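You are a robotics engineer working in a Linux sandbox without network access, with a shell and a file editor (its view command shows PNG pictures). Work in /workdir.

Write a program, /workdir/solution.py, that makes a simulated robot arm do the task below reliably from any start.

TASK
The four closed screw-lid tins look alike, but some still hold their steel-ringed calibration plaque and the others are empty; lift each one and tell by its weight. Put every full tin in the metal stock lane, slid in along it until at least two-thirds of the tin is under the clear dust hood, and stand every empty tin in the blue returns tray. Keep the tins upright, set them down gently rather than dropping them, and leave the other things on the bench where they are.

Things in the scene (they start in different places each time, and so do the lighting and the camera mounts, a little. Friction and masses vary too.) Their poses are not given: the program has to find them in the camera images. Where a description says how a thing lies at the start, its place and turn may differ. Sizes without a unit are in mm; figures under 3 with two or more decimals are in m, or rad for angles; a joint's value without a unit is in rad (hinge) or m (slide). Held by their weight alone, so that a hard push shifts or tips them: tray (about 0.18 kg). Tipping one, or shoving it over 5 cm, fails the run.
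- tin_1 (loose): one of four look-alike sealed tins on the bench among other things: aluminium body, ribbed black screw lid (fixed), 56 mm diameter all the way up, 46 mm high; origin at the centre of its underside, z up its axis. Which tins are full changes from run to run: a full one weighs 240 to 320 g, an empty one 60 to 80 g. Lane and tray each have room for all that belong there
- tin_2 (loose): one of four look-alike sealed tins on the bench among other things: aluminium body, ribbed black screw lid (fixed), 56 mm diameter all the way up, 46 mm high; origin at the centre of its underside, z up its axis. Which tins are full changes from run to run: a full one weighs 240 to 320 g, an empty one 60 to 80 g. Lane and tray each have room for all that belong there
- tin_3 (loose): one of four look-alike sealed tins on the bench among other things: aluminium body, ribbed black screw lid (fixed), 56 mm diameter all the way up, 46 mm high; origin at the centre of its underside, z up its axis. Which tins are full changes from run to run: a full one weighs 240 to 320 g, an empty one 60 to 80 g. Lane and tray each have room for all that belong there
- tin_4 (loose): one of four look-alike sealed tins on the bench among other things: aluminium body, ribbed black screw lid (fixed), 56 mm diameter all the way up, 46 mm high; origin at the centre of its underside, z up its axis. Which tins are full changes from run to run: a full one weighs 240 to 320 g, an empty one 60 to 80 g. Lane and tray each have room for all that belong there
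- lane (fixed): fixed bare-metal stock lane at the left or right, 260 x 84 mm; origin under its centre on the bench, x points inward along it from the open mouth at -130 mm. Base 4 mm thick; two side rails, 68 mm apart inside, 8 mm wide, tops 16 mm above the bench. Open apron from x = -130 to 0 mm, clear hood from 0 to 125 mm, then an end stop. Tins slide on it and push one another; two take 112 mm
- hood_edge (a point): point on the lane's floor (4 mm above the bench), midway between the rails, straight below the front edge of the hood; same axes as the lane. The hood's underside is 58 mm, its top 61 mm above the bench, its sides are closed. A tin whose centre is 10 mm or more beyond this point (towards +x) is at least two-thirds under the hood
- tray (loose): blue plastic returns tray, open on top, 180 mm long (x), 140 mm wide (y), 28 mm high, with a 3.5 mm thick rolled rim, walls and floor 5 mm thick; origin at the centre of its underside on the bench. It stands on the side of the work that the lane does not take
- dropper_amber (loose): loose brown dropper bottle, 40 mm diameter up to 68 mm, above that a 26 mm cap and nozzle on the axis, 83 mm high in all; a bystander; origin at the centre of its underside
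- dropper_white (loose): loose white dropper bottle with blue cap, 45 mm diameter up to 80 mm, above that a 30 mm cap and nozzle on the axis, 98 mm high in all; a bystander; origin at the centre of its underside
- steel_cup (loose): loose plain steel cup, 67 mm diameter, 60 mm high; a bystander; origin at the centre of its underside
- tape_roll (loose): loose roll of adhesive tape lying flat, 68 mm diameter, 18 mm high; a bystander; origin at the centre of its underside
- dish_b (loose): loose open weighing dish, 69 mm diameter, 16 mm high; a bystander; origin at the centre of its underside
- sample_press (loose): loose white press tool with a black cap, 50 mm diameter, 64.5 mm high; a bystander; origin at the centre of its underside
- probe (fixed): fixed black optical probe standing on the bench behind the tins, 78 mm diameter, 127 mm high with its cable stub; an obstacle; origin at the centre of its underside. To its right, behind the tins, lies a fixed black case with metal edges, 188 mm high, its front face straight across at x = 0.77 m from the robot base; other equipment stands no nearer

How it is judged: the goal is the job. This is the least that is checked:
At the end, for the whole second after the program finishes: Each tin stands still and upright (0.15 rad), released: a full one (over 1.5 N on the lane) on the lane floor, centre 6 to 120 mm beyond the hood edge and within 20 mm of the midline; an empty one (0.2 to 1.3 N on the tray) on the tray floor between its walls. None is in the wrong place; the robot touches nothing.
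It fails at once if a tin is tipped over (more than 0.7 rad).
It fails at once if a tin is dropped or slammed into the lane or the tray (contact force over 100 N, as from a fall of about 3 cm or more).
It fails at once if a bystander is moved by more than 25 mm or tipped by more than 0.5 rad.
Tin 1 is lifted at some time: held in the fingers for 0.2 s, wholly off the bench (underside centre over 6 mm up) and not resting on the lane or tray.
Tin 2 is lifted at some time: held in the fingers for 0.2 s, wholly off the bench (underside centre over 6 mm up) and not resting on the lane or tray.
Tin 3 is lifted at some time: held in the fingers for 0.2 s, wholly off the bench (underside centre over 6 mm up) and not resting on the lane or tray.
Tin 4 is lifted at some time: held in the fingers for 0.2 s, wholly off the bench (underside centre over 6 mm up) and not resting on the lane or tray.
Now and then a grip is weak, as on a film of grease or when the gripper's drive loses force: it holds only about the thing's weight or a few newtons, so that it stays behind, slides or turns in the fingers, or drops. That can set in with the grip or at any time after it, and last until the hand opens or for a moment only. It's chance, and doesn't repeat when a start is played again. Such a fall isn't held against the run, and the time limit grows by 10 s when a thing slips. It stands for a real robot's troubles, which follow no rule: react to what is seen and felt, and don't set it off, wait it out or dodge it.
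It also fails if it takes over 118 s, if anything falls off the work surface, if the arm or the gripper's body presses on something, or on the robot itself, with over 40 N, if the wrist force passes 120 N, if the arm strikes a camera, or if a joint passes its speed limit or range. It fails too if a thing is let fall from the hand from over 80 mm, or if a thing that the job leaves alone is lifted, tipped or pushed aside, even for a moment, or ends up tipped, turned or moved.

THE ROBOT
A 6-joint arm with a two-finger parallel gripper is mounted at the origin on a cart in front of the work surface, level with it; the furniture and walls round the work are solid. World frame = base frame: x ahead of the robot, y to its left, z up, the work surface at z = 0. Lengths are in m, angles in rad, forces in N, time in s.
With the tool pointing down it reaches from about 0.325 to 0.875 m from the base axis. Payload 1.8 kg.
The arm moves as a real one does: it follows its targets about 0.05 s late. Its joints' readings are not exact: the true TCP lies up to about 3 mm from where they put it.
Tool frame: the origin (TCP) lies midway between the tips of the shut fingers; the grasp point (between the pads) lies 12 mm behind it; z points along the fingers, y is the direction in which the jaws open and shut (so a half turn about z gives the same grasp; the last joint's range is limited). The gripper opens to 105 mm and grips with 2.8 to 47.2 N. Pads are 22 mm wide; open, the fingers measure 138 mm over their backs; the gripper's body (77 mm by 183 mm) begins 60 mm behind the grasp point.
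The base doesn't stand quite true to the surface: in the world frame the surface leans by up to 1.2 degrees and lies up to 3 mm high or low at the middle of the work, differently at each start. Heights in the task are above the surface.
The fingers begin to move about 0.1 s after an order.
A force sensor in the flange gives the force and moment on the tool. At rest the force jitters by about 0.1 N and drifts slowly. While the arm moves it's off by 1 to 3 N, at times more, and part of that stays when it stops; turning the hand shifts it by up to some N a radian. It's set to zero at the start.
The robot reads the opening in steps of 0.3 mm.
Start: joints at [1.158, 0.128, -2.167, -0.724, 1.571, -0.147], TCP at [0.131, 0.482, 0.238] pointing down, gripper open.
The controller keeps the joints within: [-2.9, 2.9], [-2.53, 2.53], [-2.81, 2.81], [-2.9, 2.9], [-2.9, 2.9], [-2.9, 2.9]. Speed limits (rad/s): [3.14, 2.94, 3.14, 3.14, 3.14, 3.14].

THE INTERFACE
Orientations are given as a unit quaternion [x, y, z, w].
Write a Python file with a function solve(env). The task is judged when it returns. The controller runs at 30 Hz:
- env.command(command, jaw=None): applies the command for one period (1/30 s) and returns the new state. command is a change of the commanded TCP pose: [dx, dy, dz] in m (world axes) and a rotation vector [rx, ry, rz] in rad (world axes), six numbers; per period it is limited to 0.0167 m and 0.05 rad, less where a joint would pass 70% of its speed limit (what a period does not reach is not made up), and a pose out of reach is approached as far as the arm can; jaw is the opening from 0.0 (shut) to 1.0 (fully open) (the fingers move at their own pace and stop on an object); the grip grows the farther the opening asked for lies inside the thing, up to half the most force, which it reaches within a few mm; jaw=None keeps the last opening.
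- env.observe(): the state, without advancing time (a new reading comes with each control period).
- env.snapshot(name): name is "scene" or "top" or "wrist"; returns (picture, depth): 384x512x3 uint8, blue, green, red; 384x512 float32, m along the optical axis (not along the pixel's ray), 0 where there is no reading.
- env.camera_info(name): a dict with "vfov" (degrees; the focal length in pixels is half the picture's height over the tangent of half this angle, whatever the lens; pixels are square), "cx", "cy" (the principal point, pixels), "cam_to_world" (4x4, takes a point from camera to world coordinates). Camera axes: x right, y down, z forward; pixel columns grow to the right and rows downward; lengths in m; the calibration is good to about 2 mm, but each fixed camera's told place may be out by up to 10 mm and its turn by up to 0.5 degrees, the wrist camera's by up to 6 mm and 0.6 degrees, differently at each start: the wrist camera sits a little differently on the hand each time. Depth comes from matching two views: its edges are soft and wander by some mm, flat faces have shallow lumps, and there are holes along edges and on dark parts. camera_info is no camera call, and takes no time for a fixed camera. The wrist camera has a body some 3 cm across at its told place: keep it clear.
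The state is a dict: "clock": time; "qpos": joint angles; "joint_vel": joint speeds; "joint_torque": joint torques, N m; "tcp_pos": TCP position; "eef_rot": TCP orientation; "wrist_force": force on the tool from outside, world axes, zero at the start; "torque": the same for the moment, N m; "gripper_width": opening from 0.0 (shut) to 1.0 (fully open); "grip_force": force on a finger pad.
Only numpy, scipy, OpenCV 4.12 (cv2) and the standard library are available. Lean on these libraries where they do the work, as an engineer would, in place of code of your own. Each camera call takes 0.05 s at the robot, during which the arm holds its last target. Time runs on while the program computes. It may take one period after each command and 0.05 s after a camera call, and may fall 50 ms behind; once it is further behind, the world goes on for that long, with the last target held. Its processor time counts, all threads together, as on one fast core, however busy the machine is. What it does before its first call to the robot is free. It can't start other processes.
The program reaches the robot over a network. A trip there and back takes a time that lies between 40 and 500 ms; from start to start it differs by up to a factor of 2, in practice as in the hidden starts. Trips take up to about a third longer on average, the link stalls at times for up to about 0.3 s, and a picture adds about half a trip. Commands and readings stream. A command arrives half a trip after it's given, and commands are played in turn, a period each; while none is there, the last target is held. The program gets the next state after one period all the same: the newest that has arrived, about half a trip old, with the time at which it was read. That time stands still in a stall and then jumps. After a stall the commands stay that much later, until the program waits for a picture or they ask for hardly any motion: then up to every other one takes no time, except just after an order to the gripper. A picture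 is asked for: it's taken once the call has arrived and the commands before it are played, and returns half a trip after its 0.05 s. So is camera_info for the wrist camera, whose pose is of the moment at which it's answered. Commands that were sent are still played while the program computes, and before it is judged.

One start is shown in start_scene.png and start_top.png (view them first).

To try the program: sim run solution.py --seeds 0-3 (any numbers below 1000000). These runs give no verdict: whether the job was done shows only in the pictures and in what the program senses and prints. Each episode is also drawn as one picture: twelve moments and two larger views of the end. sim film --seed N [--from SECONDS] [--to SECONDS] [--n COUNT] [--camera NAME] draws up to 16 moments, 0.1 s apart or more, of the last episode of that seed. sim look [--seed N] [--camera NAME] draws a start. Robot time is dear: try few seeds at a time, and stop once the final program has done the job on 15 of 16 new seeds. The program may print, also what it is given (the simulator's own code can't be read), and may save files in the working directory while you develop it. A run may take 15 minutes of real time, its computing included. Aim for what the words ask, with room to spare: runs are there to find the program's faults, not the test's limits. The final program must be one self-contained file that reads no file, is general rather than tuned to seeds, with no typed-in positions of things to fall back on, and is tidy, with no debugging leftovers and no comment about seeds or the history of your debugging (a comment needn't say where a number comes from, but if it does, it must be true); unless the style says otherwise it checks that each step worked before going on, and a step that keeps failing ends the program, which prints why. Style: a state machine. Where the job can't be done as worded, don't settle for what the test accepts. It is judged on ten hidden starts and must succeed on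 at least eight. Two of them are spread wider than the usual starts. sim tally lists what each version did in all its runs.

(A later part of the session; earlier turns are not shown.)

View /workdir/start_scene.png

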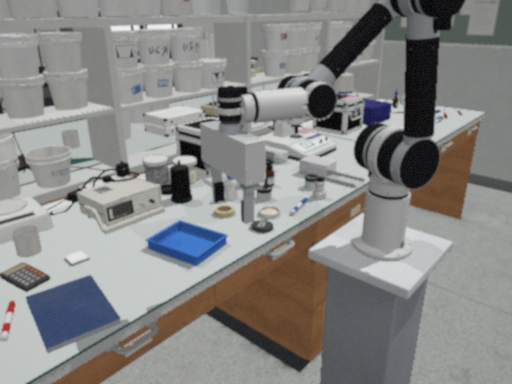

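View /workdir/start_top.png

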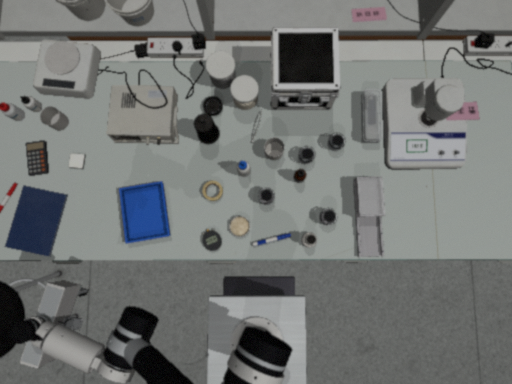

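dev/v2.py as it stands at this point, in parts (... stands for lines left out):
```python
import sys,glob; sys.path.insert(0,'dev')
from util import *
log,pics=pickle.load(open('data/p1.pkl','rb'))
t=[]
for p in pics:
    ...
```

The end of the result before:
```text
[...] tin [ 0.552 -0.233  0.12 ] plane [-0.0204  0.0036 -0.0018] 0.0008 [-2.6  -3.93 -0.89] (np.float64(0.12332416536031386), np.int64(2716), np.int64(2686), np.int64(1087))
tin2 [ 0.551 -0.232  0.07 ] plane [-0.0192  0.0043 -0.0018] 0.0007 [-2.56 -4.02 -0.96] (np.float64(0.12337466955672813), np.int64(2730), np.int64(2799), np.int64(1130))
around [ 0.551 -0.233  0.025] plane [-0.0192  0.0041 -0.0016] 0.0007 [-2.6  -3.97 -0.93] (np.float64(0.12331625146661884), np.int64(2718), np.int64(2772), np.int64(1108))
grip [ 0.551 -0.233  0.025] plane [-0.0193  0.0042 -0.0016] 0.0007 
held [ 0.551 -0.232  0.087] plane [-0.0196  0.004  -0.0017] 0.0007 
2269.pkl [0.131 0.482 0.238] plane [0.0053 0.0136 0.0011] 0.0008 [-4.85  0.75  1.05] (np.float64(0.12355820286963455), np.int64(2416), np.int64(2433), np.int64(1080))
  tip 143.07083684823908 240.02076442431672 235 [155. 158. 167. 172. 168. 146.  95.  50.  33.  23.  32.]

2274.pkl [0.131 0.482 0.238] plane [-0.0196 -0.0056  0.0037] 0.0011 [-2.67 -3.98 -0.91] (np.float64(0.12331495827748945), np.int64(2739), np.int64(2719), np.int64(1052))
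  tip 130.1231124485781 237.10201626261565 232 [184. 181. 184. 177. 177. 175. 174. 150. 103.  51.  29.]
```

```bash
cd /workdir; cat > solution.py <<'E'
"""Sort four look-alike tins by weight: full ones into the stock lane, empty ones into the tray.

A state machine (class Job) takes each tin through

    CHOOSE > APPROACH > GRASP > WEIGH > CARRY > SET_DOWN [> PUSH] > CONFIRM

after one SURVEY of the bench. PUT_BACK answers a doubtful grip or weight, SEARCH a tin that
is not where it should be. A step that keeps failing ends the program with the reason printed.

Units are m, rad, N and s. A "height" is measured from the bench, a "z" in the world frame.
A pose is (x, y, z, yaw) of the TCP; the tool always points down.
"""
from collections import Counter, namedtuple
from dataclasses import dataclass, field
from enum import Enum, auto

import cv2
import numpy as np
from scipy import ndimage, optimize, sparse
from scipy.sparse.csgraph import dijkstra
from scipy.spatial.transform import Rotation

# The things.
TIN_COUNT = 4
TIN_RADIUS, TIN_HEIGHT = 0.028, 0.046
LID_DISC = (0.027, 0.044)               # diameter of a lid's flat middle, as the depth shows it
LANE_HALF = (0.130, 0.042)
LANE_FLOOR, RAIL_TOP, RAIL_OFFSET, HOOD_TOP = 0.004, 0.016, 0.038, 0.061
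LANE_CAPACITY = 2
TWO_THIRDS_IN = 0.010                   # tin centre beyond the hood edge
TRAY_HALF, TRAY_INSIDE, TRAY_RIM = (0.090, 0.070), (0.085, 0.065), (0.0875, 0.0675)
TRAY_FLOOR, TRAY_TOP = 0.005, 0.028

# The robot.
RATE = 30
REACH = (0.34, 0.85)
MAX_OPENING = 0.105
FINGER_HALF_WIDTH, FINGER_THICKNESS = 0.011, 0.0165
PAD_THICKNESS, PAD_LENGTH = 0.009, 0.045
# A part of the hand or its load, seen from above: a box with rounded corners, centred on the
# tool's x axis, whose bottom lies this far above the TCP and keeps `headroom` over obstacles.
Part = namedtuple("Part", "x half rounding bottom headroom")
BODY = Part(0.0, (0.0385, 0.0915), 0.0, 0.072, 0.010)
CAMERA = Part(0.074, (0.0, 0.0), 0.025, 0.128, 0.010)

# How the job is done.
GRIP_HEIGHT = 0.025                     # TCP over the tin's underside: fingers clear rails and rim
CARRY_GAP = 0.022                       # the tin is carried low, so that a fall does no harm
SIDE_GAP = 0.012
APPROACH_OPENING, RELEASE_OPENING, GRIP_OPENING = 0.076, 0.065, 0.0
SURVEY_HEIGHT, SEARCH_HEIGHT, LOOK_HEIGHT = 0.30, 0.20, 0.095
LANE_SLOT = -0.055                      # where on the apron a tin is set down
HOOD_GAP = 0.007                        # fingers to hood at the end of a push
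PUSH_HEIGHT = 0.023
FULL_WEIGHT, WEIGHT_DOUBT = 1.65, 0.35
FIRM_GRIP = 12.0
CRASH_FORCE = 35.0
MAX_TRIES = 6

# Speeds across, up or down and turning, and the time over which a change of speed is spread.
Pace = namedtuple("Pace", "across vertical turn blend")
FREE = Pace(0.40, 0.20, 1.1, 0.45)
LADEN = Pace(0.24, 0.12, 0.9, 0.50)
NEAR = Pace(0.10, 0.11, 0.6, 0.45)
CAREFUL = Pace(0.055, 0.045, 0.4, 0.30)
CREEP = Pace(0.010, 0.009, 0.2, 0.15)


class Failure(Exception):
    """The job cannot go on."""


# ---------------------------------------------------------------------------------- geometry

@dataclass
class Frame:
    """A place and a turn on the bench."""
    xy: np.ndarray
    yaw: float

    def axes(self):
        c, s = np.cos(self.yaw), np.sin(self.yaw)
        return np.array([[c, s], [-s, c]])

    def world(self, local):
        return self.xy + np.asarray(local) @ self.axes()

    def local(self, world):
        return (np.asarray(world) - self.xy) @ self.axes().T


def box_distance(x, y, half):
    """Signed distance of points from a rectangle centred on the origin."""
    dx, dy = np.abs(x) - half[0], np.abs(y) - half[1]
    return np.hypot(np.maximum(dx, 0), np.maximum(dy, 0)) + np.minimum(np.maximum(dx, dy), 0)


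def lattice(half, step):
    """Points that fill a rectangle centred on the origin, edges included."""
    xs, ys = (np.linspace(-h, h, int(np.ceil(2 * h / step)) + 1) for h in half)
    return np.stack(np.meshgrid(xs, ys), -1).reshape(-1, 2)


def resample(path, step):
    """A polyline as evenly spaced points."""
    along = np.r_[0, np.cumsum(np.linalg.norm(np.diff(path, axis=0), axis=1))]
    at = np.linspace(0, along[-1], int(along[-1] / step) + 2)
    return np.column_stack([np.interp(at, along, column) for column in np.transpose(path)])


def plane_z(plane, xy):
    xy = np.asarray(xy)
    return plane[0] * xy[..., 0] + plane[1] * xy[..., 1] + plane[2]


def fit_bench(points, prior):
    """The plane (slope in x, slope in y, z at the origin) of the bench among the points."""
    plane = np.array(prior, float)
    for gate in (0.03, 0.008, 0.004, 0.003):
        near = points[np.abs(points[:, 2] - plane_z(plane, points)) < gate]
        if len(near) < 100:
            break
        mean = near.mean(0)
        xy, rise = near[:, :2] - mean[:2], near[:, 2] - mean[2]
        stiffness = len(near) * 0.01 ** 2
        slope = np.linalg.solve(xy.T @ xy + stiffness * np.eye(2),
                                xy.T @ rise + stiffness * np.asarray(prior[:2]))
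        plane = np.r_[slope, mean[2] - slope @ mean[:2]]
    return plane


def transform(matrix, points):
    return points @ matrix[:3, :3].T.astype(points.dtype) + matrix[:3, 3].astype(points.dtype)


def fingers(opening):
    return Part(0.0, (FINGER_HALF_WIDTH, opening / 2 + FINGER_THICKNESS), 0.0, 0.0, 0.010)


def hand(opening):
    return [fingers(opening), BODY, CAMERA]


LADEN_HAND = hand(2 * TIN_RADIUS) + [Part(0.0, (0.0, 0.0), TIN_RADIUS, -GRIP_HEIGHT, CARRY_GAP)]


# --------------------------------------------------------------------------------------- arm

class Arm:
    """Smooth streamed motion, and the readings that come back over the link."""

    def __init__(self, env):
        self.env = env
        self.state = env.observe()
        self.opening = MAX_OPENING
        self.forces = []
        self.adopt_reading()

    @property
    def tcp(self):
        return np.array(self.state["tcp_pos"])

    @property
    def width(self):
        return self.state["gripper_width"] * MAX_OPENING

    @property
    def force(self):
        return np.mean(self.forces[-3:], axis=0) if self.forces else np.zeros(3)

    def holds_tin(self):
        return self.width > 2 * TIN_RADIUS - 0.007

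    def grips_firmly(self):
        return self.holds_tin() and self.state["grip_force"] > FIRM_GRIP

    def tool_to_world(self):
        matrix = np.eye(4)
        matrix[:3, :3] = Rotation.from_quat(self.state["eef_rot"]).as_matrix()
        matrix[:3, 3] = self.tcp
        return matrix

    def adopt_reading(self):
        """Take the measured pose for the commanded one."""
        matrix = self.tool_to_world()
        self.rotation = Rotation.from_matrix(matrix[:3, :3])
        self.pose = np.r_[self.tcp, np.arctan2(matrix[1, 0], matrix[0, 0])]

    def step(self, pose):
        """Command one period; True if it brought a new reading."""
        rotation = Rotation.from_euler("xz", [np.pi, pose[3]])
        change = np.r_[pose[:3] - self.pose[:3], (rotation * self.rotation.inv()).as_rotvec()]
        clock = self.state["clock"]
        self.state = self.env.command(change, self.opening / MAX_OPENING)
        self.pose, self.rotation = np.array(pose), rotation
        fresh = self.state["clock"] > clock
        if fresh:
            self.forces.append(np.array(self.state["wrist_force"]))
        return fresh

    def hold(self, seconds, until=lambda: False):
        """Stay put; True if `until` came true before the time was up."""
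        for _ in range(round(seconds * RATE)):
            if self.step(self.pose) and until():
                return True
        return False

    def follow(self, poses, pace, halt=lambda stop: False):
        """Run through the poses; brake and return False once `halt(stopping pose)` is true."""
        path = np.vstack([self.pose, poses])
        legs = np.abs(np.diff(path, axis=0))
        durations = np.max([np.hypot(legs[:, 0], legs[:, 1]) / pace.across,
                            legs[:, 2] / pace.vertical, legs[:, 3] / pace.turn], axis=0)
        times = np.r_[0, np.cumsum(durations + 1e-6)]
        window = np.hanning(round(pace.blend * RATE) + 2)[1:-1]
        ticks = np.arange(2 - len(window), times[-1] * RATE + len(window)) / RATE
        raw = np.column_stack([np.interp(ticks, times, column) for column in path.T])
        usual, completed, end = self.force, True, len(window)
        while end <= len(raw):
            self.step(window @ raw[end - len(window):end] / window.sum())
            if np.linalg.norm(self.force - usual) > CRASH_FORCE:
                self.follow([np.r_[self.tcp, self.pose[3]]], FREE)
                raise Failure("the hand ran into something")
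            if completed and halt(raw[end - 1]):
                raw = np.vstack([raw[:end], np.tile(raw[end - 1], (len(window) - 1, 1))])
                completed = False
            end += 1
        return completed

    def move(self, xy, z, pace, halt=lambda stop: False):
        return self.follow([[*xy, z, self.pose[3]]], pace, halt)

    def move_z(self, z, pace, halt=lambda stop: False):
        return self.move(self.pose[:2], z, pace, halt)

    def settle(self):
        """Wait until the readings show the arm at rest where it was sent."""
        def arrived():
            return (np.linalg.norm(self.tcp - self.pose[:3]) < 0.004
                    and np.abs(self.state["joint_vel"]).max() < 0.03)
        return self.hold(1.5, arrived)

    def steady_force(self, readings):
        """Mean force over the next so many readings."""
        first = len(self.forces)
        self.hold(3.0, lambda: len(self.forces) - first >= readings)
        return np.mean(self.forces[first - 1:], axis=0)

    def set_opening(self, opening):
        """Move the empty fingers and check that they got there."""
        self.opening = opening
        if not self.hold(2.5, lambda: abs(self.width - opening) < 0.004):
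            raise Failure("the fingers do not move freely")

    def snapshot(self, name):
        """A picture at rest. Motion that the controller cut short is made up first."""
        self.hold(0.2)
        shot = self.env.snapshot(name)
        self.state = self.env.observe()
        if np.linalg.norm(self.tcp - self.pose[:3]) > 0.006 and not self.settle():
            wanted = self.pose
            self.adopt_reading()
            self.follow([wanted], NEAR)
            if not self.settle():
                raise Failure("the arm does not reach its target")
            shot = self.env.snapshot(name)
            self.state = self.env.observe()
        return shot


# -------------------------------------------------------------------------------- perception

class Lid(namedtuple("Lid", "centre axis height")):
    """The top of a tin."""

    @property
    def tilt(self):
        return np.arccos(min(self.axis[2], 1.0))

    def below(self, distance):
        return self.centre - distance * self.axis


class Camera:
    """Turns depth pictures into points in the camera's frame."""

    def __init__(self, info):
        self.focal = 192 / np.tan(np.radians(info["vfov"]) / 2)
        rows, columns = np.mgrid[:384, :512]
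        self.rays = np.dstack([(columns - info["cx"]) / self.focal, (rows - info["cy"]) / self.focal,
                               np.ones(rows.shape)]).astype(np.float32)

    def points(self, depth):
        nearest = ndimage.distance_transform_edt(depth <= 0, return_distances=False, return_indices=True)
        return self.rays * cv2.medianBlur(depth[tuple(nearest)], 5)[..., None]


def finger_offset(points):
    """How far the wide-open fingers, as points in the tool frame, are seen from where they are."""
    face = MAX_OPENING / 2
    back = face + PAD_THICKNESS
    offset = np.zeros(3)

    def middle(values):
        if len(values) < 30:
            raise Failure("the wrist camera does not see the fingers")
        return np.median(values)

    for gate in (0.009, 0.005, 0.003, 0.002):
        x, y, z = (points - offset).T
        inner = (z > -0.075) & (z < -0.052) & (np.abs(x) < 0.008) & (np.abs(np.abs(y) - back) < gate)
        offset[1] += (middle(y[inner & (y > 0)]) + middle(y[inner & (y < 0)])) / 2
        side = np.abs(points[:, 1] - offset[1])
        front = ((z > -0.07) & (z < -0.02) & (side > back + 0.001) & (side < back + 0.0065)
                 & (np.abs(x - FINGER_HALF_WIDTH) < gate))
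        offset[0] += middle(x[front]) - FINGER_HALF_WIDTH
        pad_end = ((side > face + 0.0025) & (side < back - 0.0015)
                   & (np.abs(points[:, 0] - offset[0]) < 0.008) & (np.abs(z + PAD_LENGTH) < gate))
        offset[2] += middle(z[pad_end]) + PAD_LENGTH
    return offset


class View:
    """One picture, with each pixel's place in the world and its height over the bench."""

    def __init__(self, picture, points, pixel_size, usable, prior, fixtures=()):
        self.picture, self.points, self.pixel_size, self.usable = picture, points, pixel_size, usable
        sample = points[::4, ::4][usable[::4, ::4]].astype(float)
        for frame, half in fixtures:
            sample = sample[box_distance(*frame.local(sample[:, :2]).T, half) > 0.012]
        self.bench = fit_bench(sample, prior)
        self.bench_points = sample[np.abs(sample[:, 2] - plane_z(self.bench, sample)) < 0.003]
        self.height = (points[..., 2] - plane_z(self.bench, points)).astype(np.float32)
        smooth = cv2.blur(self.height, (3, 3))
        self.slope = np.hypot(cv2.Sobel(smooth, -1, 1, 0), cv2.Sobel(smooth, -1, 0, 1)) / (8 * pixel_size)
        self.grey = cv2.cvtColor(picture, cv2.COLOR_BGR2GRAY)
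        self.daylight = max(np.percentile(self.grey[::4, ::4], 85), 1.0)

    def blueness(self):
        return (self.picture[..., 0].astype(np.float32) - self.picture[..., 2]) / self.daylight

    def level(self, low, high):
        """Mask of the surfaces between two heights, without the thin fringes of soft edges."""
        mask = np.uint8(self.usable & (self.height > low) & (self.height < high))
        return cv2.morphologyEx(mask, cv2.MORPH_OPEN, np.ones((3, 3), np.uint8))

    def lids(self):
        """Every dark, flat, round face of a lid's size."""
        flat = np.uint8((self.slope < 1.0) & (self.height > 0.030))
        flat = cv2.morphologyEx(flat, cv2.MORPH_OPEN, np.ones((5, 5), np.uint8))
        found = []
        for outline in cv2.findContours(flat, cv2.RETR_LIST, cv2.CHAIN_APPROX_SIMPLE)[0]:
            left, top, columns, rows = cv2.boundingRect(outline)
            if min(columns, rows) < 15 or max(columns, rows) > 180:
                continue
            if min(left, top) == 0 or left + columns == flat.shape[1] or top + rows == flat.shape[0]:
                continue
            box = np.s_[top:top + rows, left:left + columns]
            inside = np.zeros((rows, columns), np.uint8)
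            cv2.fillConvexPoly(inside, cv2.convexHull(outline) - [left, top], 1)
            face = (inside & flat[box]) > 0
            if face.sum() < 0.7 * inside.sum() or np.median(self.grey[box][face]) > 0.6 * self.daylight:
                continue
            points = self.points[box][face].astype(float)
            weights = self.pixel_size[box][face].astype(float) ** 3
            centre = np.average(points, axis=0, weights=weights)
            variances, axes = np.linalg.eigh(np.cov(points.T))
            thickness, short, long = 4 * np.sqrt(np.abs(variances))
            if thickness < 0.006 and LID_DISC[0] < short and long < min(LID_DISC[1], 1.3 * short):
                found.append(Lid(centre, axes[:, 0] * np.sign(axes[2, 0]),
                                 centre[2] - plane_z(self.bench, centre)))
        return found


class Grid:
    """Cells over the part of the world that the hand can come near; rows run along x."""
    CELL = 0.005
    CORNER = np.array([0.15, -0.75])
    SHAPE = (170, 300)

    @classmethod
    def xy(cls, cells):
        return cls.CORNER + (np.asarray(cells) + 0.5) * cls.CELL

    @classmethod
    def highest(cls, xy, values, empty=0.0):
        """Each cell's greatest value."""
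        cells = np.floor((xy - cls.CORNER) / cls.CELL).astype(int)
        inside = np.all((cells >= 0) & (cells < cls.SHAPE), axis=1)
        grid = np.full(cls.SHAPE, empty, np.float32)
        np.maximum.at(grid, tuple(cells[inside].T), values[inside].astype(np.float32))
        return grid

    @classmethod
    def spread(cls, grid, radius):
        """Each cell's greatest value within a radius."""
        size = 2 * round(radius / cls.CELL) + 1
        return cv2.dilate(grid, cv2.getStructuringElement(cv2.MORPH_ELLIPSE, (size, size)))


CELLS = Grid.xy(np.moveaxis(np.indices(Grid.SHAPE), 0, -1))


def spot_lane(heights):
    """The lane's rough frame: its shape matched against a height map, mouth towards the robot."""
    reach = 32
    offsets = (np.moveaxis(np.indices((2 * reach + 1,) * 2), 0, -1) - reach) * Grid.CELL
    best = (np.inf, None)
    for yaw in np.radians(np.arange(-75, 76, 5)):
        x, y = np.moveaxis(Frame(np.zeros(2), yaw).local(offsets), -1, 0)
        distance = box_distance(x, y, LANE_HALF)
        shape = np.where(distance > 0, 0.0, np.where(x > 0, HOOD_TOP, 1.5 * LANE_FLOOR))
        mask = np.float32(distance < 0.015)
        misfit = cv2.matchTemplate(np.clip(heights, 0, 0.1), np.float32(shape), cv2.TM_SQDIFF,
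                                   mask=mask) / mask.sum()
        cell = np.unravel_index(misfit.argmin(), misfit.shape)
        if misfit[cell] < best[0]:
            best = (misfit[cell], Frame(Grid.xy(np.add(cell, reach)), yaw))
    if best[0] > 0.017 ** 2:
        raise Failure("no lane to be seen")
    return best[1]


def spot_tray(view):
    """The tray's rough frame: the largest patch of the strongest blue on the bench."""
    low = view.usable & (np.abs(view.height) < 0.04)
    blue = Grid.highest(view.points[low][:, :2], view.blueness()[low])
    labels, count = ndimage.label(blue > max(0.45 * cv2.blur(blue, (15, 15)).max(), 0.15))
    if count:
        patch = CELLS[labels == np.bincount(labels[labels > 0]).argmax()]
        centre, size, angle = cv2.minAreaRect(np.float32(patch))
        if np.allclose(sorted(size, reverse=True), 2 * np.array(TRAY_HALF), atol=0.035):
            yaw = np.radians(angle + (90 if size[0] < size[1] else 0))
            return Frame(np.array(centre), (yaw + np.pi / 2) % np.pi - np.pi / 2)
    raise Failure("no tray to be seen")


def spot_tins(heights):
    """Places within reach where a height map has a bump like a tin."""
    heights = cv2.GaussianBlur(heights, (0, 0), 1.0)
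    labels, count = ndimage.label(heights > 0.024)
    spots = []
    for label, box in enumerate(ndimage.find_objects(labels), 1):
        bump = labels[box] == label
        xy = CELLS[box][bump].mean(0)
        if (30 < bump.sum() < 160 and 0.033 < heights[box][bump].max() < 0.054
                and REACH[0] - 0.03 < np.linalg.norm(xy) < REACH[1]):
            spots.append(xy)
    return spots


def refine_lane(view, lane, turn):
    """The lane's frame from its rails and the hood's front edge; None if they are not seen."""
    rails = view.points[view.level(RAIL_TOP - 0.005, RAIL_TOP + 0.004) > 0][:, :2]
    hood = view.level(HOOD_TOP - 0.005, HOOD_TOP + 0.005)
    edge = view.points[hood > cv2.erode(hood, np.ones((3, 3), np.uint8))][:, :2]
    for gate in (0.028, 0.015, 0.008, 0.007) if turn else (0.012, 0.007):
        x, y = lane.local(rails).T
        stray = y - np.sign(y) * RAIL_OFFSET
        on_rail = (np.abs(stray) < gate) & (x > -LANE_HALF[0]) & (x < -0.004)
        sides = [on_rail & (y > 0), on_rail & (y < 0)]
        if min(side.sum() for side in sides) < 60:
            return None
        slope = np.mean([np.polyfit(x[side], stray[side], 1)[0] for side in sides]) if turn else 0.0
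        shift = np.mean([np.mean(stray[side] - slope * x[side]) for side in sides])
        lane = Frame(lane.world([0, shift]), lane.yaw + np.arctan(slope))
        x, y = lane.local(edge).T
        in_front = (np.abs(x) < gate + 0.004) & (np.abs(y) < 0.032)
        if in_front.sum() < 25:
            return None
        lane = Frame(lane.world([np.median(x[in_front]), 0]), lane.yaw)
    return lane


def refine_tray(view, tray):
    """The tray's frame from its rim; None if too little of that is seen."""
    rim = view.points[(view.level(TRAY_TOP - 0.006, TRAY_TOP + 0.005) > 0) & (view.blueness() > 0.15)][:, :2]
    rim = rim[np.abs(box_distance(*tray.local(rim).T, TRAY_RIM)) < 0.035]
    if len(rim) < 300:
        return None
    rim = rim[::len(rim) // 300]

    def moved(change):
        return Frame(tray.xy + change[:2], tray.yaw + change[2] / TRAY_HALF[0])

    def misfit(change):
        return np.r_[box_distance(*moved(change).local(rim).T, TRAY_RIM), change]

    return moved(optimize.least_squares(misfit, np.zeros(3), loss="soft_l1", f_scale=0.003).x)


# ------------------------------------------------------------------------------------- scene

@dataclass(eq=False)
class Tin:
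    name: str
    lid: Lid
    weights: list = field(default_factory=list)
    done: bool = False

    @property
    def xy(self):
        return self.lid.below(TIN_HEIGHT - GRIP_HEIGHT)[:2]

    @property
    def full(self):
        return np.mean(self.weights) > FULL_WEIGHT


class Scene:
    """What stands where on the bench, and the ways and poses that keep the hand clear of it."""

    def __init__(self, bench, lane, tray, clutter, off_bench):
        self.bench, self.lane, self.tray = bench, lane, tray
        self.clutter, self.off_bench = clutter, off_bench
        self.tins = []

    def z(self, xy, height):
        return plane_z(self.bench, xy) + height

    def fixtures(self):
        return [(self.lane, LANE_HALF), (self.tray, TRAY_HALF)]

    def in_tray(self, xy):
        return box_distance(*self.tray.local(xy), TRAY_INSIDE) < -TIN_RADIUS + 0.005

    def obstacles(self, but):
        """Rows of (x, y, height) for the clutter, the fixtures and all tins but one."""
        taken = self.clutter > 0
        lane, tray = lattice(LANE_HALF, 0.004), lattice(TRAY_HALF, 0.005)
        rail_or_floor = np.where(np.abs(lane[:, 1]) > RAIL_OFFSET - 0.005, RAIL_TOP, LANE_FLOOR)
        rim_or_floor = np.where(box_distance(*tray.T, TRAY_INSIDE) > -0.001, TRAY_TOP, TRAY_FLOOR)
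        rows = [np.c_[CELLS[taken], self.clutter[taken]],
                np.c_[self.lane.world(lane), np.where(lane[:, 0] >= 0, HOOD_TOP, rail_or_floor)],
                np.c_[self.tray.world(tray), rim_or_floor]]
        disc = lattice((TIN_RADIUS, TIN_RADIUS), 0.004)
        disc = disc[np.hypot(*disc.T) < TIN_RADIUS + 0.001]
        rows += [np.c_[tin.xy + disc, np.full(len(disc), tin.lid.height)]
                 for tin in self.tins if tin is not but]
        return np.vstack(rows).astype(np.float32)

    @staticmethod
    def distances(xys, yaws, part, obstacles, lowest):
        """Distance from a part at each pose to each obstacle that can matter with the TCP as low as
        `lowest`, and the TCP height at which the part passes over that obstacle."""
        radius = abs(part.x) + np.hypot(*part.half) + part.rounding + 0.03
        heights = obstacles[:, 2] + part.headroom - part.bottom
        matters = ((heights > lowest) & np.all(obstacles[:, :2] > xys.min(0) - radius, axis=1)
                   & np.all(obstacles[:, :2] < xys.max(0) + radius, axis=1))
        dx, dy = (obstacles[matters, i] - np.float32(xys[:, i, None]) for i in (0, 1))
        c, s = np.float32(np.cos(yaws))[:, None], np.float32(np.sin(yaws))[:, None]
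        distance = box_distance(c * dx + s * dy - part.x, c * dy - s * dx, part.half) - part.rounding
        return distance, heights[matters]

    def safe_heights(self, xys, yaws, parts, lowest, but):
        """For each pose, the least TCP height at which the parts pass over everything."""
        obstacles, needed = self.obstacles(but), np.full(len(xys), lowest)
        for part in parts:
            distance, heights = self.distances(xys, yaws, part, obstacles, lowest)
            needed = np.maximum(needed, np.where(distance < SIDE_GAP, heights, 0).max(1, initial=0))
        return needed

    def roomiest_yaw(self, xy, height, opening, preferred, but):
        """The turn of the hand with the most room round it at a place, and that room."""
        yaws = np.arctan2(xy[1], xy[0]) + np.radians(np.arange(-100, 101, 5))
        obstacles, room = self.obstacles(but), np.full(len(yaws), 0.025)
        for part in hand(opening):
            distance, _ = self.distances(np.array([xy]), yaws, part, obstacles, height)
            room = np.minimum(room, distance.min(1, initial=np.inf))
        best = np.argmax(room - 0.003 * np.abs(yaws - preferred))
        return yaws[best], room[best]

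    def height_map(self, but):
        obstacles = self.obstacles(but)
        return Grid.highest(obstacles[:, :2], obstacles[:, 2])

    def out_of_bounds(self):
        radius = np.linalg.norm(CELLS, axis=-1)
        return (radius < REACH[0]) | (radius > REACH[1]) | (Grid.spread(np.uint8(self.off_bench), 0.05) > 0)

    def free_places(self, but):
        """Places on the bare bench where a tin can be set down and gripped again."""
        heights = self.height_map(but)
        crowded = ((Grid.spread(heights, TIN_RADIUS + SIDE_GAP) > 0) | (Grid.spread(heights, 0.058) > 0.02)
                   | (Grid.spread(heights, 0.105) > BODY.bottom + GRIP_HEIGHT - BODY.headroom))
        return CELLS[~crowded & ~self.out_of_bounds()]

    def low_route(self, start, goal, but):
        """A way for a carried tin that goes round things rather than over them, where it can."""
        heights = self.height_map(but)
        beneath = Grid.spread(heights, TIN_RADIUS + SIDE_GAP + Grid.CELL)
        beside = Grid.spread(heights, 0.06) - GRIP_HEIGHT - 0.012
        cost = 1 + 3 * (beneath > 0) + 40 * np.maximum(beneath, beside) + 20 * self.out_of_bounds()
        cost = cv2.GaussianBlur(np.float32(cost), (0, 0), 1.5)[::2, ::2]
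        places = CELLS[::2, ::2].reshape(-1, 2)
        nodes = np.arange(cost.size).reshape(cost.shape)
        inner = nodes[2:-2, 2:-2].ravel()
        steps = [(0, 1), (1, 0), (1, 1), (1, -1), (1, 2), (2, 1), (1, -2), (2, -1)]
        tails = np.tile(inner, len(steps))
        heads = np.concatenate([inner + i * cost.shape[1] + j for i, j in steps])
        lengths = np.repeat([np.hypot(*step) for step in steps], len(inner))
        graph = sparse.csr_array((lengths * (cost.flat[tails] + cost.flat[heads]), (tails, heads)),
                                 shape=(cost.size, cost.size))
        node, last = (np.linalg.norm(places - xy, axis=1).argmin() for xy in (start, goal))
        onward = dijkstra(graph, directed=False, indices=last, return_predecessors=True)[1]
        route = [start]
        while (node := onward[node]) >= 0 and node != last:
            route.append(places[node])
        route = ndimage.gaussian_filter1d(resample(np.array(route + [goal]), 0.008), 1.5, axis=0, mode="nearest")
        return resample(np.vstack([start, route, goal]), 0.008)

    def tray_slot(self, but):
        """A free place in the tray, towards a corner so as to leave room for more; or None."""
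        places = lattice(np.subtract(TRAY_INSIDE, TIN_RADIUS), 0.002)
        gap = -box_distance(*places.T, TRAY_INSIDE) - TIN_RADIUS
        for tin in self.tins:
            if tin is not but:
                gap = np.minimum(gap, np.linalg.norm(places - self.tray.local(tin.xy), axis=1) - 2 * TIN_RADIUS)
        inward = np.sign(self.tray.local(self.lane.xy)[1])
        best = np.argmax(100 * np.minimum(gap, 0.014) + np.abs(places[:, 0]) - inward * places[:, 1])
        return places[best] if gap[best] > 0.003 else None


def clutter_map(xy, heights, scene, margin):
    """Height map of the points that belong to no tin or fixture."""
    keep = np.ones(len(xy), bool)
    for frame, half in scene.fixtures():
        keep &= box_distance(*frame.local(xy).T, half) > margin
    for tin in scene.tins:
        keep &= np.linalg.norm(xy - tin.xy, axis=1) > TIN_RADIUS + margin
    grid = Grid.highest(xy[keep], heights[keep])
    # Depth rounds off the cup's thin wall and the droppers' nozzles: give them their full height.
    return np.maximum(grid, np.select([grid > 0.072, grid > 0.026], [0.098, 0.062])).astype(np.float32)


# --------------------------------------------------------------------------------------- job

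class State(Enum):
    SURVEY = auto()
    CHOOSE = auto()
    APPROACH = auto()
    GRASP = auto()
    WEIGH = auto()
    CARRY = auto()
    SET_DOWN = auto()
    PUSH = auto()
    CONFIRM = auto()
    PUT_BACK = auto()
    SEARCH = auto()
    DONE = auto()


class Job:
    """The state machine: each state's method does one step, checks it and names the next state."""

    def __init__(self, env):
        self.env = env
        self.arm = Arm(env)
        self.scene = None
        self.wrist = None
        self.camera_to_tool = None
        self.tin = None             # the tin being dealt with
        self.in_hand = None         # its lid in the tool frame while it is held
        self.tare = None            # vertical force just before it was gripped
        self.slot = None            # where it is to be set down, in the lane's or tray's frame
        self.trouble = "no reason recorded"

    def run(self):
        state, tries = State.SURVEY, Counter()
        while state is not State.DONE:
            tries[self.tin, state] += 1
            if tries[self.tin, state] > MAX_TRIES:
                if self.in_hand is not None:
                    self.put_back()
                raise Failure(f"{state.name} keeps failing: {self.trouble}")
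            state = getattr(self, state.name.lower())()

    def report(self, text):
        print(f"[{self.arm.state['clock']:5.1f} s] {self.tin.name + ': ' if self.tin else ''}{text}")

    def setback(self, reason, state):
        self.trouble = reason
        self.report(f"{reason}; going to {state.name}")
        return state

    # Looking.

    def look(self):
        """A wrist camera view. The first, with the fingers wide open, calibrates the camera's mount."""
        picture, depth = self.arm.snapshot("wrist")
        points = self.wrist.points(depth)
        if self.camera_to_tool is None:
            tool_to_world = self.arm.tool_to_world()
            told = np.linalg.inv(tool_to_world) @ self.env.camera_info("wrist")["cam_to_world"]
            seen = transform(told, points[depth > 0])
            told[:3, 3] -= finger_offset(seen[seen[:, 2] < 0.01])
            self.camera_to_tool = told
        x, y, z = np.moveaxis(transform(self.camera_to_tool, points), -1, 0)
        own = np.uint8((z < 0.004) & (np.abs(x) < 0.025) & (np.abs(y) < 0.075))
        usable = cv2.dilate(own, np.ones((15, 15), np.uint8)) == 0
        world = transform(self.arm.tool_to_world() @ self.camera_to_tool, points)
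        return View(picture, world, points[..., 2] / self.wrist.focal, usable,
                    self.scene.bench, self.scene.fixtures())

    def look_at(self, xy, height, yaw):
        self.travel(xy, height, yaw)
        return self.look()

    def held_lid(self, view):
        """The lid between the fingers, or None."""
        return self.nearest_lid(view.lids(), self.arm.tcp + [0, 0, 0.012], 0.025)

    @staticmethod
    def nearest_lid(lids, point, within):
        def distance(lid):
            return np.linalg.norm(lid.centre[:len(point)] - point)
        return min((lid for lid in lids if distance(lid) < within), key=distance, default=None)

    def note_grip(self, lid):
        rotation = self.arm.tool_to_world()[:3, :3]
        self.in_hand = Lid((lid.centre - self.arm.tcp) @ rotation, lid.axis @ rotation, lid.height)

    def load(self, yaw):
        """Where the held tin's middle (x, y) and its lowest point (z) lie from the TCP."""
        rotation = Rotation.from_euler("xz", [np.pi, yaw])
        lid = Lid(rotation.apply(self.in_hand.centre), rotation.apply(self.in_hand.axis), None)
        lean = lid.tilt if lid.tilt > 0.06 else 0.0
        axis = lid.axis if lean else np.array([0.0, 0.0, 1.0])
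        underside = lid.centre - TIN_HEIGHT * axis
        return np.r_[(lid.centre[:2] + underside[:2]) / 2, underside[2] - TIN_RADIUS * np.sin(lean)]

    # Moving.

    def travel(self, xy, height, yaw):
        """Take the empty hand over everything to a place, no lower than a height."""
        arm, scene = self.arm, self.scene
        xys = resample(np.array([arm.pose[:2], xy]), 0.012)
        xys *= np.maximum(1, min(REACH[0], np.hypot(*xy)) / np.hypot(*xys.T))[:, None]
        yaws = np.linspace(arm.pose[3], yaw, len(xys))
        needed = scene.safe_heights(xys, yaws, hand(max(arm.opening, arm.width)), 0.06, but=None) + 0.015
        wanted = np.linspace(arm.pose[2] - scene.z(xys[0], 0), height, len(xys))
        heights = np.maximum(wanted, needed.max())
        poses = np.c_[xys, scene.z(xys, heights), yaws]
        arm.follow(np.vstack([poses, [*xy, scene.z(xy, max(height, needed[-1])), yaw]]), FREE)

    def carry_to(self, xy, yaw, halt):
        """Take the held tin, as low as is safe, to above a place."""
        arm, scene = self.arm, self.scene
        xys = scene.low_route(arm.pose[:2], xy - self.load(yaw)[:2], but=self.tin)
        yaws = np.linspace(arm.pose[3], yaw, len(xys))
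        needed = scene.safe_heights(xys, yaws, LADEN_HAND, GRIP_HEIGHT + CARRY_GAP, but=self.tin)
        along = np.linspace(0, np.linalg.norm(np.diff(xys, axis=0), axis=1).sum(), len(xys))
        needed = ndimage.maximum_filter1d(needed, 3)
        heights = np.max(needed - 0.6 * np.abs(along[:, None] - along), axis=1)
        sag = max(-self.load(yaw)[2] - GRIP_HEIGHT, 0.0)
        return arm.follow(np.c_[xys, scene.z(xys, heights + sag), yaws], LADEN, halt)

    def lower_onto(self, xy, floor_z):
        """Lower the held tin until it stands. False if it is lost or meets something too early."""
        arm = self.arm
        load = self.load(arm.pose[3])
        contact_z, hanging = floor_z - load[2], arm.steady_force(4)[2]

        def touches(stop=None):
            return arm.force[2] - hanging > 4.5 or not arm.holds_tin()

        over = np.subtract(xy, load[:2])
        if np.linalg.norm(over - arm.pose[:2]) > 0.001:
            arm.move(over, arm.pose[2], CAREFUL)
        if arm.move(over, contact_z + 0.003, CAREFUL, touches) or not touches():
            arm.move_z(contact_z - 0.004, CREEP, touches)
        arm.hold(0.5, touches)
        stands_at = arm.tcp[2]
        arm.move_z(stands_at - 0.001, CAREFUL)
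        return arm.holds_tin() and stands_at - contact_z < 0.007

    def release(self):
        """Open the fingers and note where the tin is left."""
        xy = self.arm.tcp[:2] + self.load(self.arm.pose[3])[:2]
        self.in_hand = None
        self.arm.set_opening(max(RELEASE_OPENING, self.arm.width + 0.008))
        self.expect_tin_at(xy)

    def expect_tin_at(self, xy):
        height = TIN_HEIGHT + TRAY_FLOOR
        self.tin.lid = Lid(np.r_[xy, self.scene.z(xy, height)], np.array([0.0, 0.0, 1.0]), height)

    def rise(self, height=LOOK_HEIGHT):
        self.arm.move_z(max(self.arm.pose[2], self.scene.z(self.arm.pose[:2], height)), FREE)

    def lose_tin(self):
        self.in_hand = None
        self.expect_tin_at(self.arm.tcp[:2])
        self.arm.opening = APPROACH_OPENING
        return self.setback("the tin has slipped out of the fingers", State.SEARCH)

    # The states.

    def survey(self):
        """Find things roughly from above, then measure them in a sweep of the wrist camera."""
        info = self.env.camera_info("top")
        camera = Camera(info)
        picture, depth = self.env.snapshot("top")
        seen = camera.points(depth)
        points = transform(info["cam_to_world"], seen)
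        top = View(picture, points, seen[..., 2] / camera.focal,
                   (points[..., 0] > Grid.CORNER[0]) & (points[..., 2] < 0.4), np.zeros(3))
        heights = Grid.highest(points[top.usable][:, :2], top.height[top.usable], empty=-1.0)
        off_bench = ndimage.binary_opening(heights < -0.03, iterations=6, border_value=1)
        heights = np.maximum(heights, 0)
        lane, tray, spots = spot_lane(heights), spot_tray(top), spot_tins(heights)
        scene = self.scene = Scene(top.bench, lane, tray, np.where(heights > 0.02, heights, 0), off_bench)
        self.wrist = Camera(self.env.camera_info("wrist"))

        places = np.array([lane.xy, tray.xy, *spots])
        x = np.clip(places[:, 0].max() - 0.08, 0.45, 0.62)
        left, right = places[:, 1].max(), places[:, 1].min()
        stops = np.linspace(left, right, int(np.ceil((left - right) / 0.26)) + 1)
        views = [self.look_at((x, y), SURVEY_HEIGHT, 0.0) for y in stops]
        scene.bench = fit_bench(np.vstack([view.bench_points for view in views]), top.bench)

        scene.lane = (refine_lane(views[np.abs(stops - lane.xy[1]).argmin()], lane, turn=True)
                      or refine_lane(self.look_at(lane.xy, SEARCH_HEIGHT, lane.yaw), lane, turn=True)
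                      or lane)
        scene.tray = refine_tray(views[np.abs(stops - tray.xy[1]).argmin()], tray) or tray
        if scene.lane is lane or scene.tray is tray:
            return self.setback("the lane or the tray cannot be measured", State.SURVEY)
        shift = (scene.lane.xy - lane.xy + scene.tray.xy - tray.xy) / 2

        for view in views:
            self.add_tins(view)
        for spot in spots:
            if len(scene.tins) < TIN_COUNT and all(np.linalg.norm(t.xy - spot - shift) > 0.03 for t in scene.tins):
                views.append(self.look_at(spot + shift, SEARCH_HEIGHT, 0.0))
                self.add_tins(views[-1])
        if len(scene.tins) != TIN_COUNT:
            return self.setback(f"{len(scene.tins)} tins seen", State.SURVEY)

        raised = top.usable & (top.height > 0.014)
        maps = [clutter_map(points[raised][:, :2] + shift, top.height[raised], scene, 0.028)]
        for view in views:
            raised = view.usable & (view.height > 0.007) & (view.slope < 4.0)
            maps.append(clutter_map(view.points[raised][:, :2], view.height[raised], scene, 0.020))
        scene.clutter = np.max(maps, axis=0)
        return State.CHOOSE

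    def add_tins(self, view):
        tins = self.scene.tins
        for lid in view.lids():
            if abs(lid.height - TIN_HEIGHT) < 0.005 and not self.nearest_lid([t.lid for t in tins], lid.centre, 0.03):
                tins.append(Tin(f"tin {len(tins) + 1}", lid))

    def choose(self):
        """Take the nearest tin that is left."""
        waiting = [tin for tin in self.scene.tins if not tin.done]
        self.tin = min(waiting, key=lambda tin: np.linalg.norm(tin.xy - self.arm.pose[:2]), default=None)
        return State.APPROACH if waiting else State.DONE

    def approach(self):
        """Hover over the tin with the hand turned clear of its neighbours, and take its measure."""
        tin, scene = self.tin, self.scene
        opening = min(APPROACH_OPENING + TIN_HEIGHT * np.sin(max(tin.lid.tilt - 0.1, 0)), MAX_OPENING)
        grip_height = tin.lid.height - TIN_HEIGHT + GRIP_HEIGHT
        yaw, room = scene.roomiest_yaw(tin.xy, grip_height, opening, scene.lane.yaw, but=tin)
        if room < 0.001:
            raise Failure(f"there is no room for the hand round {tin.name}")
        self.arm.opening = opening
        view = self.look_at(tin.xy, tin.lid.height + 0.045, yaw)
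        lid = self.nearest_lid(view.lids(), tin.lid.centre, 0.025)
        if lid is None:
            return self.setback("the tin is not where it was expected", State.SEARCH)
        tin.lid = lid
        return State.GRASP

    def grasp(self):
        """Go down round the tin, zero the scale and close the fingers."""
        arm, lid = self.arm, self.tin.lid
        grip = lid.centre - [0, 0, TIN_HEIGHT - GRIP_HEIGHT] if lid.tilt < 0.1 else lid.below(TIN_HEIGHT - GRIP_HEIGHT)
        arm.follow([[*grip[:2], min(arm.pose[2], lid.centre[2] + 0.03), arm.pose[3]], [*grip, arm.pose[3]]], NEAR)
        if not arm.settle():
            self.rise()
            return self.setback("the hand does not get down round the tin", State.APPROACH)
        self.tare = arm.steady_force(18)[2]
        opening, arm.opening = arm.opening, GRIP_OPENING
        if arm.hold(1.5, lambda: arm.grips_firmly() or not arm.holds_tin()) and arm.grips_firmly():
            self.note_grip(lid)
            return State.WEIGH
        arm.set_opening(opening)
        self.rise()
        return self.setback("the fingers get no firm grip", State.APPROACH)

    def weigh(self):
        """Lift the tin a little and read its weight, which counts only if it hung in the fingers."""
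        arm, tin = self.arm, self.tin
        arm.move_z(arm.pose[2] + CARRY_GAP, CAREFUL)
        arm.settle()
        weight = self.tare - arm.steady_force(20)[2]
        lid = self.held_lid(self.look())
        if not arm.holds_tin():
            return self.lose_tin()
        if lid is None:
            return self.setback("the tin is not seen in the fingers", State.PUT_BACK)
        before = self.in_hand
        self.note_grip(lid)
        if self.in_hand.centre[2] - before.centre[2] > 0.005 or lid.tilt > 0.15 or not arm.grips_firmly():
            return self.setback("the tin slides or leans in the fingers", State.PUT_BACK)
        tin.weights.append(weight)
        self.report(f"weighs {weight:.2f} N")
        if abs(np.mean(tin.weights) - FULL_WEIGHT) < WEIGHT_DOUBT and len(tin.weights) < 3:
            return self.setback("that is neither clearly full nor clearly empty", State.PUT_BACK)
        return State.CARRY

    def carry(self):
        """Take the tin to above its place, breaking off if the grip gives way."""
        arm, scene, tin = self.arm, self.scene, self.tin
        if tin.full:
            in_lane = sum(other.done and other.full for other in scene.tins)
            self.slot = np.array([LANE_SLOT, 0.0]) if in_lane < LANE_CAPACITY else None
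        else:
            self.slot = scene.tray_slot(but=tin)
        if self.slot is None:
            return self.setback("there is no room where the tin belongs", State.PUT_BACK)
        if tin.full:
            xy, yaw = scene.lane.world(self.slot), scene.lane.yaw
        else:
            xy = scene.tray.world(self.slot)
            yaw, _ = scene.roomiest_yaw(xy, TRAY_FLOOR + GRIP_HEIGHT, RELEASE_OPENING, arm.pose[3], but=tin)
        free = scene.free_places(but=tin)

        def gives_way(stop):
            return not arm.holds_tin() or (
                not arm.grips_firmly() and np.any(np.linalg.norm(free - stop[:2], axis=1) < Grid.CELL))

        arrived = self.carry_to(xy, yaw, gives_way)
        if not arm.holds_tin():
            return self.lose_tin()
        return State.SET_DOWN if arrived else self.setback("the grip has gone weak", State.PUT_BACK)

    def set_down(self):
        """Line the tin up with the lane or the tray as seen from close by, and stand it there."""
        arm, scene, tin = self.arm, self.scene, self.tin
        view = self.look()
        if not arm.holds_tin():
            return self.lose_tin()
        lid = self.held_lid(view)
        if lid is None:
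            return self.setback("the tin is not seen in the fingers", State.PUT_BACK)
        self.note_grip(lid)
        if tin.full:
            lane = refine_lane(view, scene.lane, turn=False)
            if lane is None:
                return self.setback("the lane is not seen", State.CARRY)
            scene.lane = lane
            xy, floor = lane.world(self.slot), LANE_FLOOR
        else:
            scene.tray = refine_tray(view, scene.tray) or scene.tray
            xy, floor = scene.tray.world(self.slot), TRAY_FLOOR
        hover_z = arm.pose[2]
        if self.lower_onto(xy, plane_z(view.bench, xy) + floor):
            self.release()
            return State.PUSH if tin.full else State.CONFIRM
        if not arm.holds_tin():
            return self.lose_tin()
        arm.move_z(hover_z, CAREFUL)
        return self.setback("the tin met something above the floor", State.SET_DOWN)

    def push(self):
        """Get behind the tin and slide it under the hood with the shut fingers."""
        arm, scene, lane = self.arm, self.scene, self.scene.lane
        start = lane.world([lane.local(self.tin.xy)[0] - TIN_RADIUS - FINGER_HALF_WIDTH - 0.010, 0])
        end = lane.world([-FINGER_HALF_WIDTH - HOOD_GAP, 0])
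        way = resample(np.array([start, end]), 0.01)
        height = scene.safe_heights(way, np.full(len(way), lane.yaw), [BODY], PUSH_HEIGHT, but=self.tin).max()
        height = min(height, LANE_FLOOR + GRIP_HEIGHT + 0.005)
        arm.move(start, arm.pose[2], NEAR)
        arm.opening = 0.0
        arm.move_z(scene.z(start, height), NEAR)
        arm.set_opening(0.0)
        idle = arm.force
        arm.move(end, scene.z(end, height), CAREFUL, lambda stop: np.linalg.norm(arm.force - idle) > 18.0)
        arm.hold(0.2)
        back = lane.world(lane.local(arm.pose[:2]) - [0.02, 0])
        arm.move(back, arm.pose[2], NEAR)
        self.expect_tin_at(lane.world([TIN_RADIUS - HOOD_GAP, 0]))
        return State.CONFIRM

    def confirm(self):
        """Look whether the tin has ended up where it belongs."""
        scene, tin, lane = self.scene, self.tin, self.scene.lane
        if tin.full:
            view = self.look_at(lane.world([-0.09, 0]), LOOK_HEIGHT, lane.yaw)
            x, y = lane.local(view.points[view.usable & (view.height > 0.02) & (view.height < 0.052)][:, :2]).T
            x = x[(x > -LANE_HALF[0]) & (x < 0) & (np.abs(y) < 0.015)]
            if len(x) < 50:
                return self.setback("the tin is not seen under the hood", State.SEARCH)
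            centre = np.percentile(x, 3) + TIN_RADIUS
            if centre < TWO_THIRDS_IN + 0.002:
                self.expect_tin_at(lane.world([centre, 0]))
                start = lane.world([centre - TIN_RADIUS - FINGER_HALF_WIDTH - 0.010, 0])
                self.travel(start, LOOK_HEIGHT, lane.yaw)
                self.arm.move_z(scene.z(start, LANE_FLOOR + GRIP_HEIGHT), NEAR)
                return self.setback("the tin is not far enough in", State.PUSH)
            self.report(f"full, in the lane with its centre {1000 * centre:.0f} mm beyond the hood's edge")
        else:
            self.rise()
            lid = self.nearest_lid(self.look().lids(), tin.lid.centre, 0.02)
            if lid is None or not self.stands_in_tray(lid):
                return self.setback("the tin does not stand in the tray", State.SEARCH)
            tin.lid = lid
            self.report("empty, standing in the tray")
        tin.done = True
        return State.CHOOSE

    def stands_in_tray(self, lid):
        return (self.scene.in_tray(lid.centre[:2]) and lid.tilt < 0.12
                and abs(lid.height - TRAY_FLOOR - TIN_HEIGHT) < 0.005)

    def put_back(self):
        """Stand the tin on the nearest bare bench and let go, so that it can be gripped afresh."""
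        arm, scene, tin = self.arm, self.scene, self.tin
        xy = arm.pose[:2] + self.load(arm.pose[3])[:2]
        from_here = np.linalg.norm(xy - tin.xy) < 0.01 and abs(tin.lid.height - TIN_HEIGHT) < 0.003
        if not from_here:
            free = scene.free_places(but=tin)
            nearest = free[np.linalg.norm(free - xy, axis=1).argmin()]
            if np.linalg.norm(nearest - xy) > 2 * Grid.CELL:
                xy = nearest
                self.carry_to(xy, arm.pose[3], lambda stop: not arm.holds_tin())
        self.lower_onto(xy, scene.z(xy, 0))
        if not arm.holds_tin():
            return self.lose_tin()
        self.release()
        self.rise()
        return State.SEARCH

    def search(self):
        """Look for the tin round the place where it was last known."""
        scene, tin = self.scene, self.tin
        others = [other.lid for other in scene.tins if other is not tin]
        self.rise()
        for turn, height in ((0.0, 0.14), (0.8, SEARCH_HEIGHT), (-0.8, SURVEY_HEIGHT)):
            view = self.look_at(tin.xy, height, np.arctan2(tin.xy[1], tin.xy[0]) + turn)
            lids = [lid for lid in view.lids() if not self.nearest_lid(others, lid.centre[:2], 0.03)
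                    and lid.tilt < 0.7 and not self.is_clutter(lid)]
            if lid := self.nearest_lid(lids, tin.xy, 0.2):
                break
        else:
            raise Failure(f"{tin.name} is not to be found standing anywhere near where it was lost")
        tin.lid = lid
        scene.tray = refine_tray(view, scene.tray) or scene.tray
        if tin.weights and not tin.full and self.stands_in_tray(lid):
            self.report("empty, standing in the tray")
            tin.done = True
            return State.CHOOSE
        return State.APPROACH

    def is_clutter(self, lid):
        near = np.linalg.norm(CELLS - lid.centre[:2], axis=-1) < 0.01
        return self.scene.clutter[near].max(initial=0) > lid.height - 0.01


def solve(env):
    job = Job(env)
    try:
        job.run()
        job.report("all tins are sorted")
    except Failure as failure:
        job.report(f"stopped: {failure}")
E
cat > dev/tail.py <<'E'

# ---- development recorder
import pickle as _pk, time as _t, traceback as _tb
class _Rec:
    def __init__(s,env): s.env=env; s.log=[]; s.pics=[]; s.infos={}; s.job=None; s.tag=''; s.hook=None
    def observe(s): return s.env.observe()
    def command(s,c,jaw=None):
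        if s.hook: jaw=s.hook(s,jaw)
        st=s.env.command(c,jaw); s.log.append(dict(st,cmd=s.job.arm.pose.copy(),jaw=jaw,tag=s.tag)); return st
    def snapshot(s,n):
        r=s.env.snapshot(n); s.pics.append(dict(name=n,tag=s.tag,im=r[0],dep=r[1],s=s.env.observe())); return r
    def camera_info(s,n):
        r=s.env.camera_info(n); s.infos[n]=r; return r
HOOK=None
def solve(env):
    r=_Rec(env); r.hook=HOOK; job=r.job=Job(r); tl=[]
    for st in State:
        if st is State.DONE: continue
        def wrap(f,name):
            def g():
                r.tag=name; tl.append('%s@%.1f'%(name,job.arm.state['clock'])); return f()
            return g
        setattr(job,st.name.lower(),wrap(getattr(job,st.name.lower()),st.name))
    try:
        job.run(); job.report('all sorted')
    except Failure as f: job.report('stopped: %s'%f)
    except Exception: print(_tb.format_exc())
    sc=job.scene
    name='data/r_%d.pkl'%int(_t.time()*100%1e8)
    print(name,' '.join(tl))
    _pk.dump(dict(log=r.log,pics=r.pics,infos=r.infos,X=job.camera_to_tool,scene=sc and dict(bench=sc.bench,lane=(sc.lane.xy,sc.lane.yaw),tray=(sc.tray.xy,sc.tray.yaw),clutter=sc.clutter,off=sc.off_bench,tins=[(tuple(t.lid),t.weights) for t in sc.tins])),open(name,'wb'))
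E
cat > dev/off1.py <<'E'
import sys,glob,time; sys.path.insert(0,'dev'); sys.path.insert(0,'.')
from util import *
from solution import *
log,pics=pickle.load(open('data/p1.pkl','rb'))
def Tof(s):
    T=np.eye(4);T[:3,:3]=Rotation.from_quat(s['eef_rot']).as_matrix();T[:3,3]=s['tcp_pos'];return T
for f in sorted(glob.glob('data/p0_*')):
    d=pickle.load(open(f,'rb')); (picture,depth),info=d['top']; t0=time.process_time()
    camera=Camera(info); seen=camera.points(depth); points=transform(info['cam_to_world'],seen)
    top=View(picture, points, seen[..., 2] / camera.focal,(points[..., 0] > Grid.CORNER[0]) & (points[..., 2] < 0.4), np.zeros(3))
    heights = Grid.highest(points[top.usable][:, :2], top.height[top.usable]); t1=time.process_time()
    lane,tray=spot_lane(heights),spot_tray(top); print(top.bench,lane,tray,np.round(spot_tins(heights),3),t1-t0,time.process_time()-t1)
class A: pass
job=Job.__new__(Job); job.scene=Scene(top.bench,lane,tray,None,None); job.camera_to_tool=None; job.arm=A(); job.env=A()
for p in pics:
    if p['name']!='wrist': continue
    job.wrist=Camera(p['info']); job.arm.snapshot=lambda n:(p['im'],p['dep']); job.arm.tool_to_world=lambda:Tof(p['s']); job.env.camera_info=lambda n:p['info']
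    t0=time.process_time(); v=job.look(); t1=time.process_time(); L=v.lids()
    print(p['tag'],round(t1-t0,3),round(time.process_time()-t1,3),[(l.centre.round(4),round(l.tilt,3),round(l.height,4)) for l in L])
    if 'lane' in p['tag']: print('  ',refine_lane(v,lane,True))
    if 'tray' in p['tag']:
        t=refine_tray(v,tray); print('  ',t)
        rim = t.local(v.points[(v.level(TRAY_TOP - 0.006, TRAY_TOP + 0.005) > 0) & (v.blueness() > 0.15)][:, :2])
        print(np.percentile(abs(rim[abs(rim[:,1])<.05][:,0]),[5,50,95]),np.percentile(abs(rim[abs(rim[:,0])<.07][:,1]),[5,50,95]))
E
python3 dev/off1.py
```

```text
[0.00539829 0.01708432 0.00465808] Frame(xy=array([ 0.4775, -0.3375]), yaw=np.float64(-0.2617993877991494)) Frame(xy=array([0.52223164, 0.37791467]), yaw=np.float64(-0.21109359959236773)) [[ 0.42  -0.156]
 [ 0.578  0.223]
 [ 0.598 -0.121]
 [ 0.619 -0.232]] 0.05393258000000012 0.10665663399999992
[-0.01436937  0.00596185  0.00362029] Frame(xy=array([0.4475, 0.3625]), yaw=np.float64(0.17453292519943295)) Frame(xy=array([ 0.41268468, -0.35167694]), yaw=np.float64(-0.05549841290448754)) [[ 0.512 -0.083]
 [ 0.551 -0.235]
 [ 0.593  0.117]
 [ 0.606 -0.008]] 0.03416149899999987 0.10828335300000003
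start 0.091 0.005 []
lane_hi 0.076 0.001 []
   Frame(xy=array([0.45437691, 0.35516643]), yaw=np.float64(0.18431961166347066))
lane_lo 0.078 0.001 []
   Frame(xy=array([0.45132498, 0.35449818]), yaw=np.float64(0.18847559287330115))
lane_shut 0.078 0.001 []
   Frame(xy=array([0.45349758, 0.3543663 ]), yaw=np.float64(0.18380237174447453))
mid_hi 0.02 0.002 [(array([ 0.5216, -0.0936,  0.0441]), np.float64(0.034), np.float64(0.0466)), (array([0.5989, 0.104 , 0.0435]), np.float64(0.021), np.float64(0.0466)), (array([ 0.6121, -0.0146,  0.0427]), np.float64(0.021), np.float64(0.0466))]
mid_hi2 0.02 0.003 [(array([0.5995, 0.1046, 0.0435]), np.float64(0.024), np.float64(0.0466)), (array([ 0.6132, -0.0132,  0.0428]), np.float64(0.016), np.float64(0.0466)), (array([ 0.5222, -0.0928,  0.0436]), np.float64(0.009), np.float64(0.0465))]
tray 0.02 0.002 []
   Frame(xy=array([ 0.42233934, -0.36082178]), yaw=np.float64(-0.04055154182507367))
[0.08521971 0.08807086 0.09296185] [0.06529051 0.06818405 0.07303964]
tin 0.021 0.003 [(array([ 0.5204, -0.0924,  0.0452]), np.float64(0.021), np.float64(0.0467)), (array([ 0.5593, -0.24  ,  0.0438]), np.float64(0.022), np.float64(0.0467))]
tin2 0.02 0.002 [(array([ 0.5578, -0.2408,  0.044 ]), np.float64(0.019), np.float64(0.0467))]
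around 0.02 0.003 [(array([ 0.5587, -0.2415,  0.0441]), np.float64(0.018), np.float64(0.0467))]
grip 0.02 0.002 [(array([ 0.5587, -0.2329,  0.0441]), np.float64(0.021), np.float64(0.0467))]
held 0.019 0.002 [(array([ 0.5589, -0.2319,  0.1058]), np.float64(0.022), np.float64(0.1086))]
```

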